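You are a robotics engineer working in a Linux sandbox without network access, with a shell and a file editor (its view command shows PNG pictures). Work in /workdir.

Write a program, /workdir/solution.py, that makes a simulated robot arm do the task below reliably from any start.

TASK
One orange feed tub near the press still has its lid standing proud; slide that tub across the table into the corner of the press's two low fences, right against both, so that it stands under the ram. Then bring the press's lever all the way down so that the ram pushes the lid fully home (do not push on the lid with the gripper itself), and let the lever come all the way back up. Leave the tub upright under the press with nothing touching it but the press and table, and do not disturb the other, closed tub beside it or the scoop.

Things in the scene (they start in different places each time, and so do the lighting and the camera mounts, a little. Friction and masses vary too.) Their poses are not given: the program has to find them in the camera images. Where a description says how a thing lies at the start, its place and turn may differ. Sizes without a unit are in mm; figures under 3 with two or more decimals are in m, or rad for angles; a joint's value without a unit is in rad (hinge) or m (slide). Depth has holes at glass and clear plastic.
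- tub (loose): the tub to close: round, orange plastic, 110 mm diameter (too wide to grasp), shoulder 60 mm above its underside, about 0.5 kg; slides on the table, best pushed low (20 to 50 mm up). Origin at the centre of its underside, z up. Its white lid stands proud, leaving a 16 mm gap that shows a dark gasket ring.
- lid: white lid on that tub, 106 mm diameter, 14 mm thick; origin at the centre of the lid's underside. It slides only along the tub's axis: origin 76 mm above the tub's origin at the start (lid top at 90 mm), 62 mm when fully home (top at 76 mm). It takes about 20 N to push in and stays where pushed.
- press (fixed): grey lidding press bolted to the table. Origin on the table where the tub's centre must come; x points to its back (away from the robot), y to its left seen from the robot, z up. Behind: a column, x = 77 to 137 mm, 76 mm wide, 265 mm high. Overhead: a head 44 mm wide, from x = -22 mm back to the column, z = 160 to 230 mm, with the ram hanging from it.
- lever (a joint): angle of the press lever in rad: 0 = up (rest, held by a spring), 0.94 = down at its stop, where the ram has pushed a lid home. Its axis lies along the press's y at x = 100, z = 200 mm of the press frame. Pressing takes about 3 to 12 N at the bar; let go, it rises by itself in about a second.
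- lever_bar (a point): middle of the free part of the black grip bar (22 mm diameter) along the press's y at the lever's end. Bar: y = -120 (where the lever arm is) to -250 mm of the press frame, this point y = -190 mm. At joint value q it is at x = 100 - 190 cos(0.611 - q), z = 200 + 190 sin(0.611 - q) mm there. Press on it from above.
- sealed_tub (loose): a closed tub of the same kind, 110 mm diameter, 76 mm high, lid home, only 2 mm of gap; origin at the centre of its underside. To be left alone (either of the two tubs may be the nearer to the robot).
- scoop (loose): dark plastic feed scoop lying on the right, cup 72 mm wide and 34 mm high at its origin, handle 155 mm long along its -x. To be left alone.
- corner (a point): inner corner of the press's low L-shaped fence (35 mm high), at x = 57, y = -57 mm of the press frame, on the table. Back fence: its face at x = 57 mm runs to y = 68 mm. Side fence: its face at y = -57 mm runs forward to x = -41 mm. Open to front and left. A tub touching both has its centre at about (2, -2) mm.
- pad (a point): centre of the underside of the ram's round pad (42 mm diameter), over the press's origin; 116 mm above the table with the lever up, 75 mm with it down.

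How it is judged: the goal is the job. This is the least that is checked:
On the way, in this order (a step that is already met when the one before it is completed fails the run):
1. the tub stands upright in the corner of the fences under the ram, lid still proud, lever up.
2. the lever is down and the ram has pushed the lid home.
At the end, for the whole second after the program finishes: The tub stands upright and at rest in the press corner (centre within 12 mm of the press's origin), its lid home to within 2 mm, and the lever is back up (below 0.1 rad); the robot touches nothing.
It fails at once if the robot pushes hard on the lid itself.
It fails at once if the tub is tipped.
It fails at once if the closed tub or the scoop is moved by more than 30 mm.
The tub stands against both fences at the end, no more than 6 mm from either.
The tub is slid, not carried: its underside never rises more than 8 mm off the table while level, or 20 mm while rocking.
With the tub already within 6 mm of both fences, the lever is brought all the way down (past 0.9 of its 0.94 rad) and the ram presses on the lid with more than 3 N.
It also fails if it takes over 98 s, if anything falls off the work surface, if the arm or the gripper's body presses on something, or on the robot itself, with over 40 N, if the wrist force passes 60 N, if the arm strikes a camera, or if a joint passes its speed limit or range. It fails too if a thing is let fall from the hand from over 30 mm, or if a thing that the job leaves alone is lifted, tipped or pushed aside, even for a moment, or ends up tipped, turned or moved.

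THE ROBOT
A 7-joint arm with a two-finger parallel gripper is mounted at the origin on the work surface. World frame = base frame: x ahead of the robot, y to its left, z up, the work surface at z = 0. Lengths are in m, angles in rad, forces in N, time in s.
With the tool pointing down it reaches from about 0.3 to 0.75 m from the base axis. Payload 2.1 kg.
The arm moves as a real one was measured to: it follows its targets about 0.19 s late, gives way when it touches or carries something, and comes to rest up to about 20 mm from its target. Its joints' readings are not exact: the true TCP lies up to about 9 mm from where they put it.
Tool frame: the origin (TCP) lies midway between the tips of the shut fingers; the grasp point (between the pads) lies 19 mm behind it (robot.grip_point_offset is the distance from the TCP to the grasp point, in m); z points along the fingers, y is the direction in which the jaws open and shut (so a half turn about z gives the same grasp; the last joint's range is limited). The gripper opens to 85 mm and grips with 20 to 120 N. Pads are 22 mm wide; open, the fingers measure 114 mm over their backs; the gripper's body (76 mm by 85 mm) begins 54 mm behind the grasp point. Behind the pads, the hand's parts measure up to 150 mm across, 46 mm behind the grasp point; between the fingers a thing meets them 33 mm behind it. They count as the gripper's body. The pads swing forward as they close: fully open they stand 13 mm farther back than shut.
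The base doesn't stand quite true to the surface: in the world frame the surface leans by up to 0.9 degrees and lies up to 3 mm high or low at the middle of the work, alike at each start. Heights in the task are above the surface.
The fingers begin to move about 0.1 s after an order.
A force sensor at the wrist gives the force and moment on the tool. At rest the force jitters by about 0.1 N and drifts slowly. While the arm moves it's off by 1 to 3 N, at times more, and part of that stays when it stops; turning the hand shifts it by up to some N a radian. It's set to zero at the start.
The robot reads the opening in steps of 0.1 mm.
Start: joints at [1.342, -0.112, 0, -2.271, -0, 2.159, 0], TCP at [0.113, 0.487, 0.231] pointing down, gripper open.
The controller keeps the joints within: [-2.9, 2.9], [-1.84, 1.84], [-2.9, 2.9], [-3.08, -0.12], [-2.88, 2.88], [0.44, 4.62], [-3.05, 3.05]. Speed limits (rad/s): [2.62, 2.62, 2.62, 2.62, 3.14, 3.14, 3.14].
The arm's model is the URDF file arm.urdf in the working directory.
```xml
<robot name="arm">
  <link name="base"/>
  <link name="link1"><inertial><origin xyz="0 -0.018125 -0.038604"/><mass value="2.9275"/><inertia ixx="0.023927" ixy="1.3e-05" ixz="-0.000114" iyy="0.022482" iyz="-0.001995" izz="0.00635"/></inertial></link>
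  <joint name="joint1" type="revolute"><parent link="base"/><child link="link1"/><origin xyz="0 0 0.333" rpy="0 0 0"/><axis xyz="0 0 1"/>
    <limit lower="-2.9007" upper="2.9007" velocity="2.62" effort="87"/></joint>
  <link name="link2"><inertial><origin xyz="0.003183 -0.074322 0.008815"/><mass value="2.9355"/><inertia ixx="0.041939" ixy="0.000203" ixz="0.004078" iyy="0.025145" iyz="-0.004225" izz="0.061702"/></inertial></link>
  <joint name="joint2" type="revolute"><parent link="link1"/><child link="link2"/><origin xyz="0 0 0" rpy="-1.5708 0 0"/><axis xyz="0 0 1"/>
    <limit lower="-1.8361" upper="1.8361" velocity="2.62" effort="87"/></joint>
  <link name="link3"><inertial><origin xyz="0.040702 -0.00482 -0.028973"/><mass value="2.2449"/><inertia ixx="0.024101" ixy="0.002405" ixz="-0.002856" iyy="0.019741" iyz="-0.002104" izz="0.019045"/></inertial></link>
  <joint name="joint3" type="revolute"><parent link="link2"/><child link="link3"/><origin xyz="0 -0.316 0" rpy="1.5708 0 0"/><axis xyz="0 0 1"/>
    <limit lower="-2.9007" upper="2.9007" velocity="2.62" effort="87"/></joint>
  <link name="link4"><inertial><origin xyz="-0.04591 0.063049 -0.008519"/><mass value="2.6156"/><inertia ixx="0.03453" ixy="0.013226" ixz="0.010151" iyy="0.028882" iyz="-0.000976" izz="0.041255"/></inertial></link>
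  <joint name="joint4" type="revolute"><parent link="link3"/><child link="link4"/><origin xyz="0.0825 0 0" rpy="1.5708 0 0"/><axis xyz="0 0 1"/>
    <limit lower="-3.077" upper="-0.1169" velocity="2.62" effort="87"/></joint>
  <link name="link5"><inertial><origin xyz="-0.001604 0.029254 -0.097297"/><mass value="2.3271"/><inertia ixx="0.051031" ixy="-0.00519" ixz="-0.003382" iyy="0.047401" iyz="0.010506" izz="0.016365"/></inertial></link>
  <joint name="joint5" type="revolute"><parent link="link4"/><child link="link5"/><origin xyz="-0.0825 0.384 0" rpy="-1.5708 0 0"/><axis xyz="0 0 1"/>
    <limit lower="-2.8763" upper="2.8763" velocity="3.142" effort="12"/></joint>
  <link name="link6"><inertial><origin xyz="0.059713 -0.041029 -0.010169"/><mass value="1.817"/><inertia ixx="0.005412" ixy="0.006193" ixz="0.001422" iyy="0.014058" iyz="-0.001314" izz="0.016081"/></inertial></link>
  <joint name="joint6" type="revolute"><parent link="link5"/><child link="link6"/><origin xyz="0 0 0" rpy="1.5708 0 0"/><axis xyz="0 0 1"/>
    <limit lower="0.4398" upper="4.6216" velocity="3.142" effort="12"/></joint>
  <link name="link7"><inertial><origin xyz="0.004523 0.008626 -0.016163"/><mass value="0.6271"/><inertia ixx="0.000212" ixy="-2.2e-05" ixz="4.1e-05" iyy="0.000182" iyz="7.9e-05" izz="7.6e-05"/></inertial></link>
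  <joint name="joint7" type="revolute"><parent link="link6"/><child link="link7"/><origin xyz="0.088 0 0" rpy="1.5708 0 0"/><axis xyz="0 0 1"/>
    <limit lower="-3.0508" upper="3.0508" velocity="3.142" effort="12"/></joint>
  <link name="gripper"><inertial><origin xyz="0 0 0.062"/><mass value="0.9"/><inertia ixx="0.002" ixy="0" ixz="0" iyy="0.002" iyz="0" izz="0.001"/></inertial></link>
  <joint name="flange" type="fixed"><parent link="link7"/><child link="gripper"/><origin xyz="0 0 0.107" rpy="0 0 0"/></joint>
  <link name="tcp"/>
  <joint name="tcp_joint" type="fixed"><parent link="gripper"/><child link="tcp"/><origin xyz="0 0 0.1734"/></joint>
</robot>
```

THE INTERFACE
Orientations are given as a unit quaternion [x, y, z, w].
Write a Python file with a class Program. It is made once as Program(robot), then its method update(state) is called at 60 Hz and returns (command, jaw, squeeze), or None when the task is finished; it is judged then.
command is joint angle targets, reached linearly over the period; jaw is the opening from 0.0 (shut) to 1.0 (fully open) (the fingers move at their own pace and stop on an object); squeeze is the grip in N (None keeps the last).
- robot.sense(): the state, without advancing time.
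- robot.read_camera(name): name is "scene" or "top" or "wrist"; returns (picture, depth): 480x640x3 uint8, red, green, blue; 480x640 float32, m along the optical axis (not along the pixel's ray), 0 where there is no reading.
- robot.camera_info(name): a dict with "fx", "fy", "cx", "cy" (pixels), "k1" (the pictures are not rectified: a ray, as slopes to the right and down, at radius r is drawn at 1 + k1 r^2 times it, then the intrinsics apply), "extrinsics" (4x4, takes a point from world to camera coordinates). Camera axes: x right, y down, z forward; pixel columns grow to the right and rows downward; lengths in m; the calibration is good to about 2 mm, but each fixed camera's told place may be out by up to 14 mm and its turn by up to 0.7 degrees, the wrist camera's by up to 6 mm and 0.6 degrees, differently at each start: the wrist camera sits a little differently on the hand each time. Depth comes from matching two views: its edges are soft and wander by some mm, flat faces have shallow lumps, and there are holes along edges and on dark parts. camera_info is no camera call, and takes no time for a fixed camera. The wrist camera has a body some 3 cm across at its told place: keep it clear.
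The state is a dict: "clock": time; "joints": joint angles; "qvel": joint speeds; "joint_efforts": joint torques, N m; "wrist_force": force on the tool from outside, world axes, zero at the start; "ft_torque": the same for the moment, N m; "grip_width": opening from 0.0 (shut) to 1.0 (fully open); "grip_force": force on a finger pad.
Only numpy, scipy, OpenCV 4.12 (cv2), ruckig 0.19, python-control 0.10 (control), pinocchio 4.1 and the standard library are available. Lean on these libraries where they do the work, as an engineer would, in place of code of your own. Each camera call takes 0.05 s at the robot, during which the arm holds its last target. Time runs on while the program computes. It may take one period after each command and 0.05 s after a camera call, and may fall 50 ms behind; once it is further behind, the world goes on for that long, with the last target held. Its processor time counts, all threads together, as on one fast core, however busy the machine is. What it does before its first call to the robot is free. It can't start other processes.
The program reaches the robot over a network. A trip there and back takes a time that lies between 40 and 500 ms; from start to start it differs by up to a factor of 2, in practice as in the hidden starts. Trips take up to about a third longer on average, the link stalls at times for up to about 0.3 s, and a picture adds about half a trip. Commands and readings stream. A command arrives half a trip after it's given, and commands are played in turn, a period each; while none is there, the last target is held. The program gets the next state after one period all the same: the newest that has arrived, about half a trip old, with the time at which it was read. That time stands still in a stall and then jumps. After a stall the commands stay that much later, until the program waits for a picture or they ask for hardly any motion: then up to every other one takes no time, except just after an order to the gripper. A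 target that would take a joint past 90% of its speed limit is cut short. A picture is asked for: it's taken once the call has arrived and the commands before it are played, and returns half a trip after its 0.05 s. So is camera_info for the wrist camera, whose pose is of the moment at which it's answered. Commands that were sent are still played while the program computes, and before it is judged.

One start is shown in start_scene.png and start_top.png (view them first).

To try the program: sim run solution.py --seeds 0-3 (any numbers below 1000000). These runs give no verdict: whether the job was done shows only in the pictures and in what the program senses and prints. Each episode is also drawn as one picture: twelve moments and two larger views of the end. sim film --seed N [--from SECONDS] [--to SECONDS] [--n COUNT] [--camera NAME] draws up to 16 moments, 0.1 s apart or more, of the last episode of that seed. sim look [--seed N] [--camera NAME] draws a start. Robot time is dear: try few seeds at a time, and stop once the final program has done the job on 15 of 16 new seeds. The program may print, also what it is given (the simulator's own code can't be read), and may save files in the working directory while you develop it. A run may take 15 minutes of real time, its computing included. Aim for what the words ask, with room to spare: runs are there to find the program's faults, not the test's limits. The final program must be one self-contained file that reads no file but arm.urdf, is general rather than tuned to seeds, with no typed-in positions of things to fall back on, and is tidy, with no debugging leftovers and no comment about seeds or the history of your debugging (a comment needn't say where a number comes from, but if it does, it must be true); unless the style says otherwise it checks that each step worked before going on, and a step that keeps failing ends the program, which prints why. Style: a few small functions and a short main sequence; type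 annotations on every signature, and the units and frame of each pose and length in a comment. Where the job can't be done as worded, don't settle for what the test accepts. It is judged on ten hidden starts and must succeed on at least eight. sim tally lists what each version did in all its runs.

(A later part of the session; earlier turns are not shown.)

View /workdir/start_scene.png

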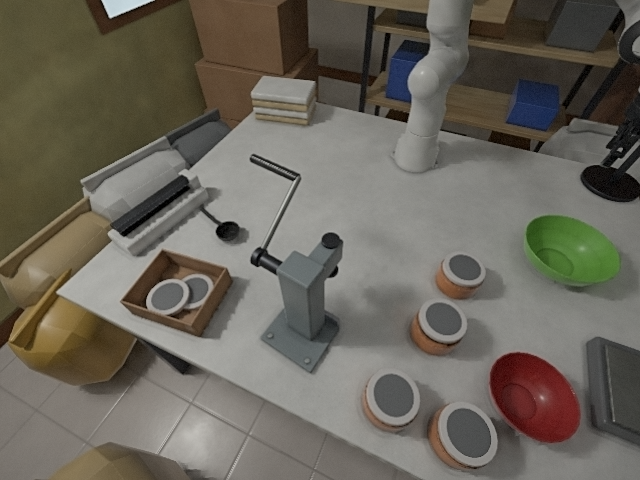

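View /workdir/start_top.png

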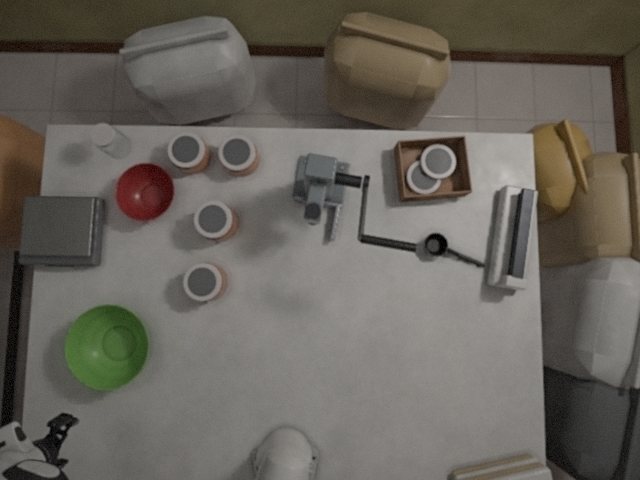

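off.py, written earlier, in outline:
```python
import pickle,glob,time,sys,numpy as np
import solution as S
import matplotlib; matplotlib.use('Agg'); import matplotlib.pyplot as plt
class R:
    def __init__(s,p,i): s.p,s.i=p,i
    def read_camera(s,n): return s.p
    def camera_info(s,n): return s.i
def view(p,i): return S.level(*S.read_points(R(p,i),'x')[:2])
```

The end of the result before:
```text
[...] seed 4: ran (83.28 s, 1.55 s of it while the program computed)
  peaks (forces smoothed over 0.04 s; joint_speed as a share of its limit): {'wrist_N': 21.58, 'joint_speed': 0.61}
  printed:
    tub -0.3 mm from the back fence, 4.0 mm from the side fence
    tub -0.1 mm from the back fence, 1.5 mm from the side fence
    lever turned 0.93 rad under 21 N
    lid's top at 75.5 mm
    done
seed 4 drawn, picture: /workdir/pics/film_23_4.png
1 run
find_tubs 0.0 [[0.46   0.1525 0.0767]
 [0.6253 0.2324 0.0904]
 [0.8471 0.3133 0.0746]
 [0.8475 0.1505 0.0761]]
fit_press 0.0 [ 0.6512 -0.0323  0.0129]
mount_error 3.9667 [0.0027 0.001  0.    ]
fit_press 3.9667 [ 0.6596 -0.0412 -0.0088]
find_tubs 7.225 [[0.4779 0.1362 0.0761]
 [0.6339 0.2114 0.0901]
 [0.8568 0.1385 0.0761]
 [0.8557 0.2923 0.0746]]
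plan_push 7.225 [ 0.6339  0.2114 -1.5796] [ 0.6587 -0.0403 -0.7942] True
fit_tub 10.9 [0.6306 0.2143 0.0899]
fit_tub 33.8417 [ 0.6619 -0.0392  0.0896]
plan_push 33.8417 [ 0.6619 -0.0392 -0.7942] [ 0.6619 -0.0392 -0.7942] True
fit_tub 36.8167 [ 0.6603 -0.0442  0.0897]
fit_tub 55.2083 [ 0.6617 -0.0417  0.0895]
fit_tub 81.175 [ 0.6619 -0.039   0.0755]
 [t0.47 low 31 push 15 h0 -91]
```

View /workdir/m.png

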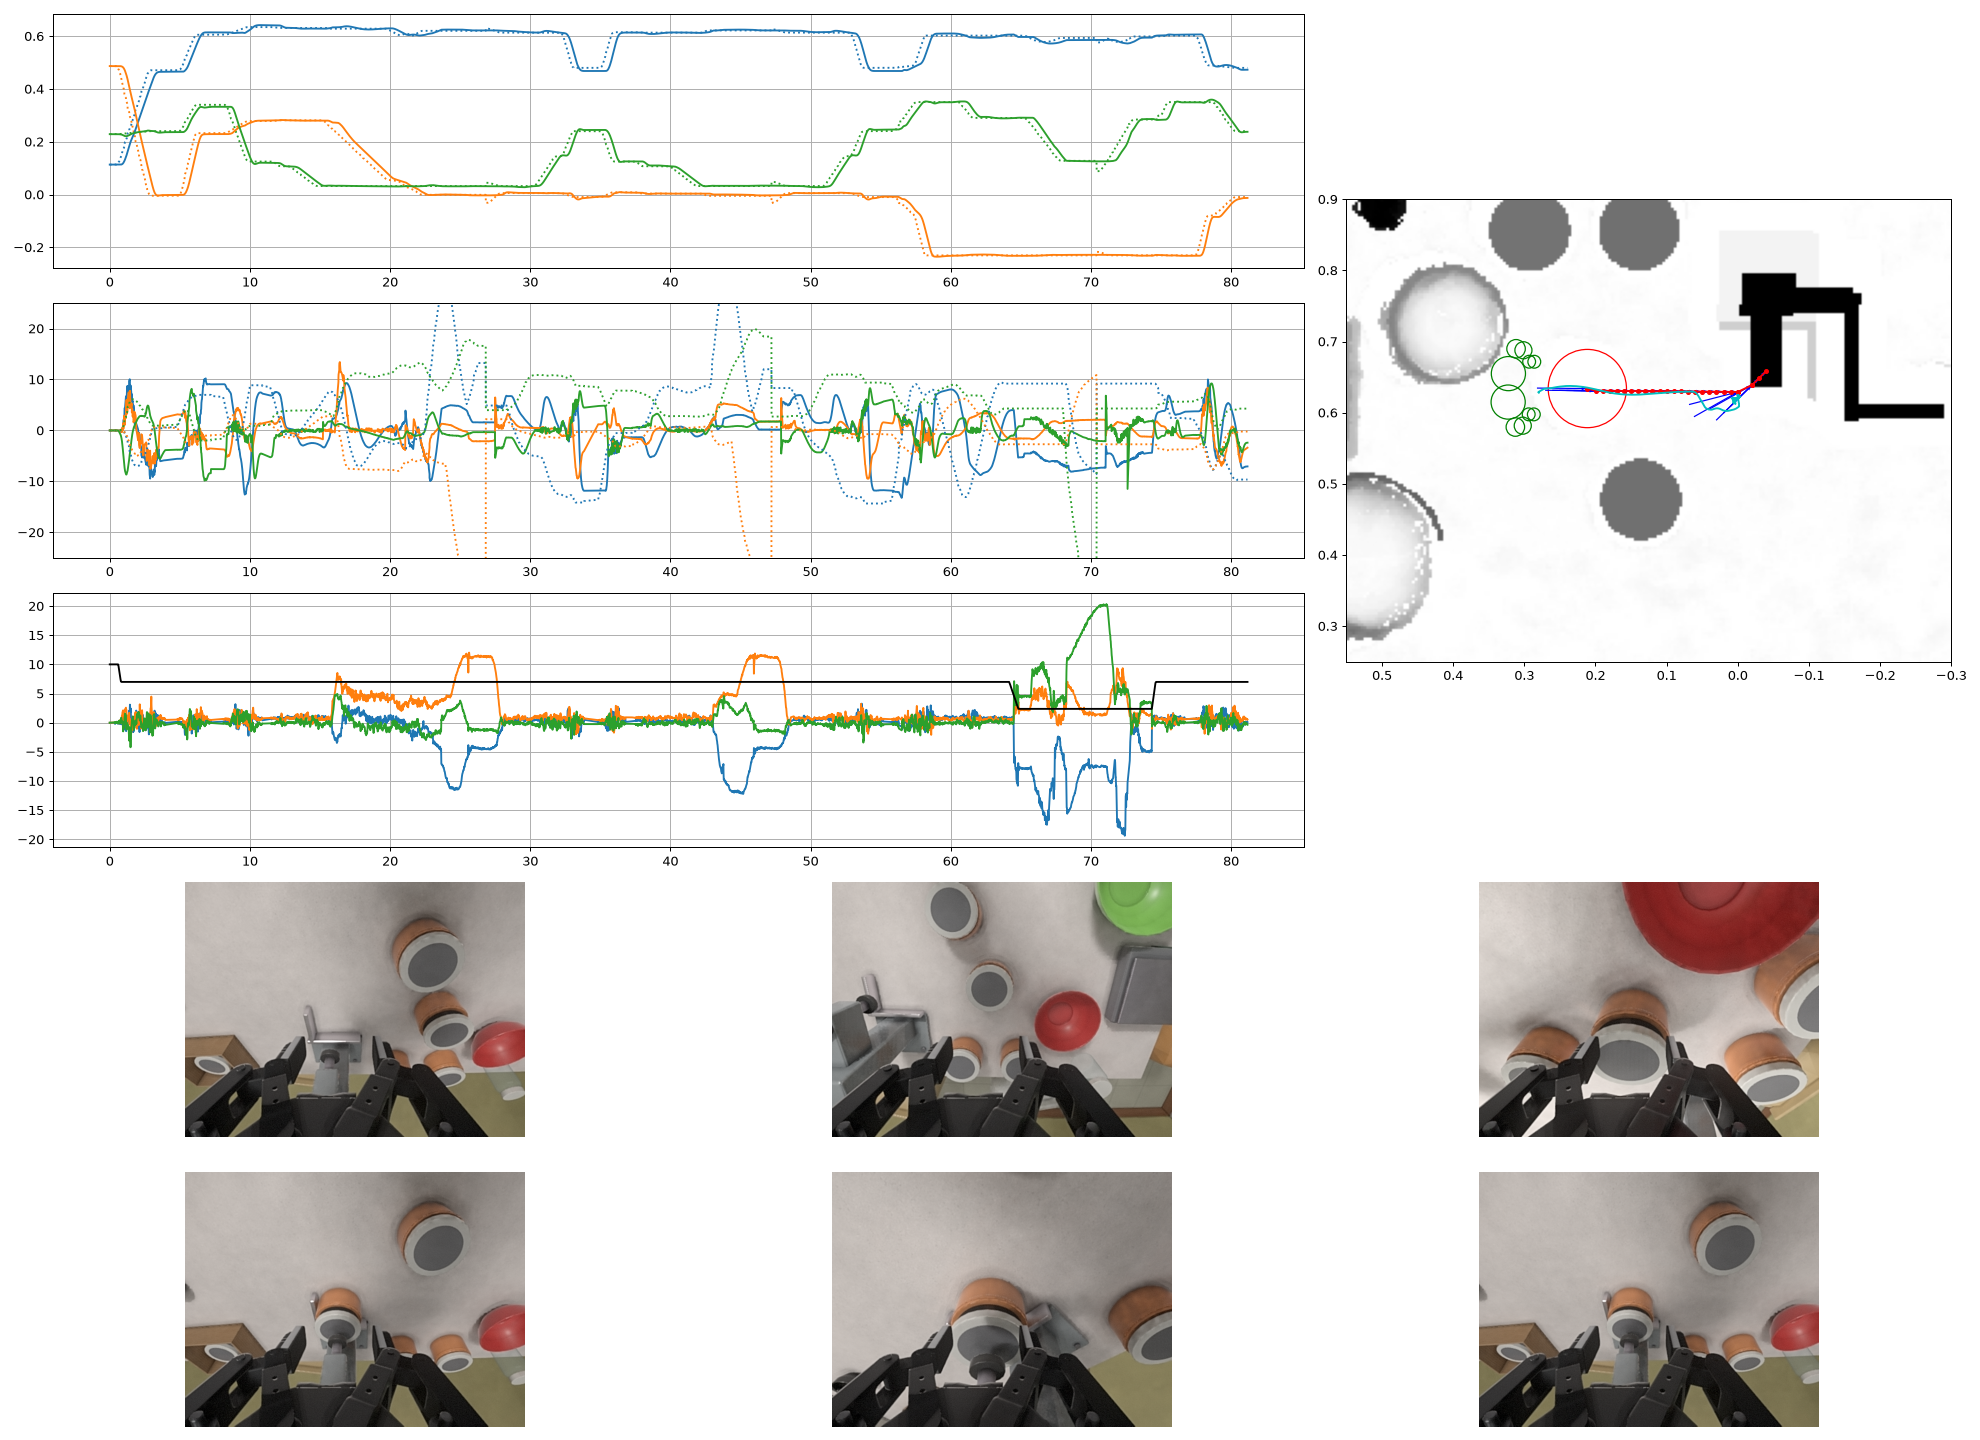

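```bash
cd /workdir; export OMP_NUM_THREADS=1 OPENBLAS_NUM_THREADS=1
python3 - <<'E'
import pickle,numpy as np,off,kin,pinocchio as pin
from off import S,plt
np.set_printoptions(precision=4,suppress=True,linewidth=200)
R=pickle.load(open('data/r4.pkl','rb')); L=R['log']
press=np.array([.6596,-.0412,-.0088])
for n,i,p,info,st in R['pics'][1:]:
    a=kin.fk(L[i-1]['st']['joints']);b=kin.fk(st['joints'])
    out=[i,pin.log3(a[:3,:3]@b[:3,:3].T)*1e3]
    pts,hsv,_=S.read_points(off.R(p,info),'');l=(pts-b[:3,3])@b[:3,:3];k=(l[:,2]>.008)|(abs(l[:,0])>.05)
    v=S.level(pts[k]+b[:3,:3]@[.0027,.001,0],hsv[k])
    try:
        t=S.fit_tub(v,press); k=np.linalg.norm(v.points[:,:2]-t[:2],axis=1)>.060
        k|=v.points[:,2]>.1
        pr=S.fit_press(S.View(v.points[k],v.orange[k],v.plane),press,.015); out+=[t,pr,S.to_press(pr,t[:2])]
    except S.Failure as e: pass
    print(*out,v.plane)
# model
t=np.array([l['st']['clock'] for l in L]); q=np.array([l['st']['joints'] for l in L]); qd=np.array([l['q'] for l in L]); v=np.array([l['st']['qvel'] for l in L]);ef=np.array([l['st']['joint_efforts'] for l in L]);F=np.array([l['st']['wrist_force'] for l in L])
g=np.array([pin.computeGeneralizedGravity(kin.M,kin.D,x).copy() for x in q])
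Kq=np.diag([40,30,50,25,35,25,10]);Kx=np.diag([400,400,400,15,15,15])
FL=kin.M.getFrameId('gripper')
d=21;tau=[]
for i in range(len(q)):
    J=pin.computeFrameJacobian(kin.M,kin.D,q[i],FL,pin.LOCAL_WORLD_ALIGNED); tau.append((Kq+J.T@Kx@J)@(qd[max(i-d,0)]-q[i]))
tau=np.array(tau); free=np.linalg.norm(F,axis=1)<2.5
f,a=plt.subplots(4,7,figsize=(24,14))
for j in range(7):
    a[0,j].scatter(v[free,j],tau[free,j],s=2);a[0,j].set_xlim(-.3,.3);a[0,j].set_ylim(-4,4);a[0,j].grid()
    a[1,j].scatter(v[free,j],(ef-g)[free,j],s=2);a[1,j].set_xlim(-.3,.3);a[1,j].set_ylim(-4,4);a[1,j].grid()
    a[2,j].scatter(tau[free,j],(ef-g)[free,j],s=2);a[2,j].grid()
    a[3,j].plot(t,qd[:,j]);a[3,j].plot(t,q[:,j])
plt.tight_layout();plt.savefig('m2.png',dpi=80)
E
```

View /workdir/m2.png

```text
222 [-3.6925 -0.5087 17.2685] [ 0.0115 -0.0016 -0.0077]
367 [-0.3755 -0.2943  1.2668] [ 0.0183 -0.0117 -0.0094]
536 [-2.6729 -1.9502  1.6934] [ 0.0194 -0.0117 -0.0094]
1888 [-8.6286 -0.4416 -7.7413] [ 0.6619 -0.0391  0.0896] [ 0.66   -0.0394 -0.0034] [0.0019 0.0003] [ 0.0115 -0.0002 -0.0075]
2004 [ 3.0339 -0.0406 -0.3597] [ 0.6603 -0.0442  0.0897] [ 0.6588 -0.0415 -0.0125] [ 0.0015 -0.0026] [ 0.0132 -0.0091 -0.0103]
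3078 [ 0.1024  0.2313 -0.1424] [ 0.6617 -0.0416  0.0895] [ 0.6598 -0.0428 -0.0068] [0.0019 0.0012] [ 0.0116 -0.0029 -0.0075]
4336 [ 0.0909  0.3811 -0.4787] [ 0.0006 -0.0172 -0.0068]
4567 [-5.432  -0.0925 -3.7794] [ 0.6619 -0.039   0.0755] [ 0.66   -0.0331 -0.0059] [ 0.0019 -0.0059] [ 0.0116 -0.0007 -0.0077]
```

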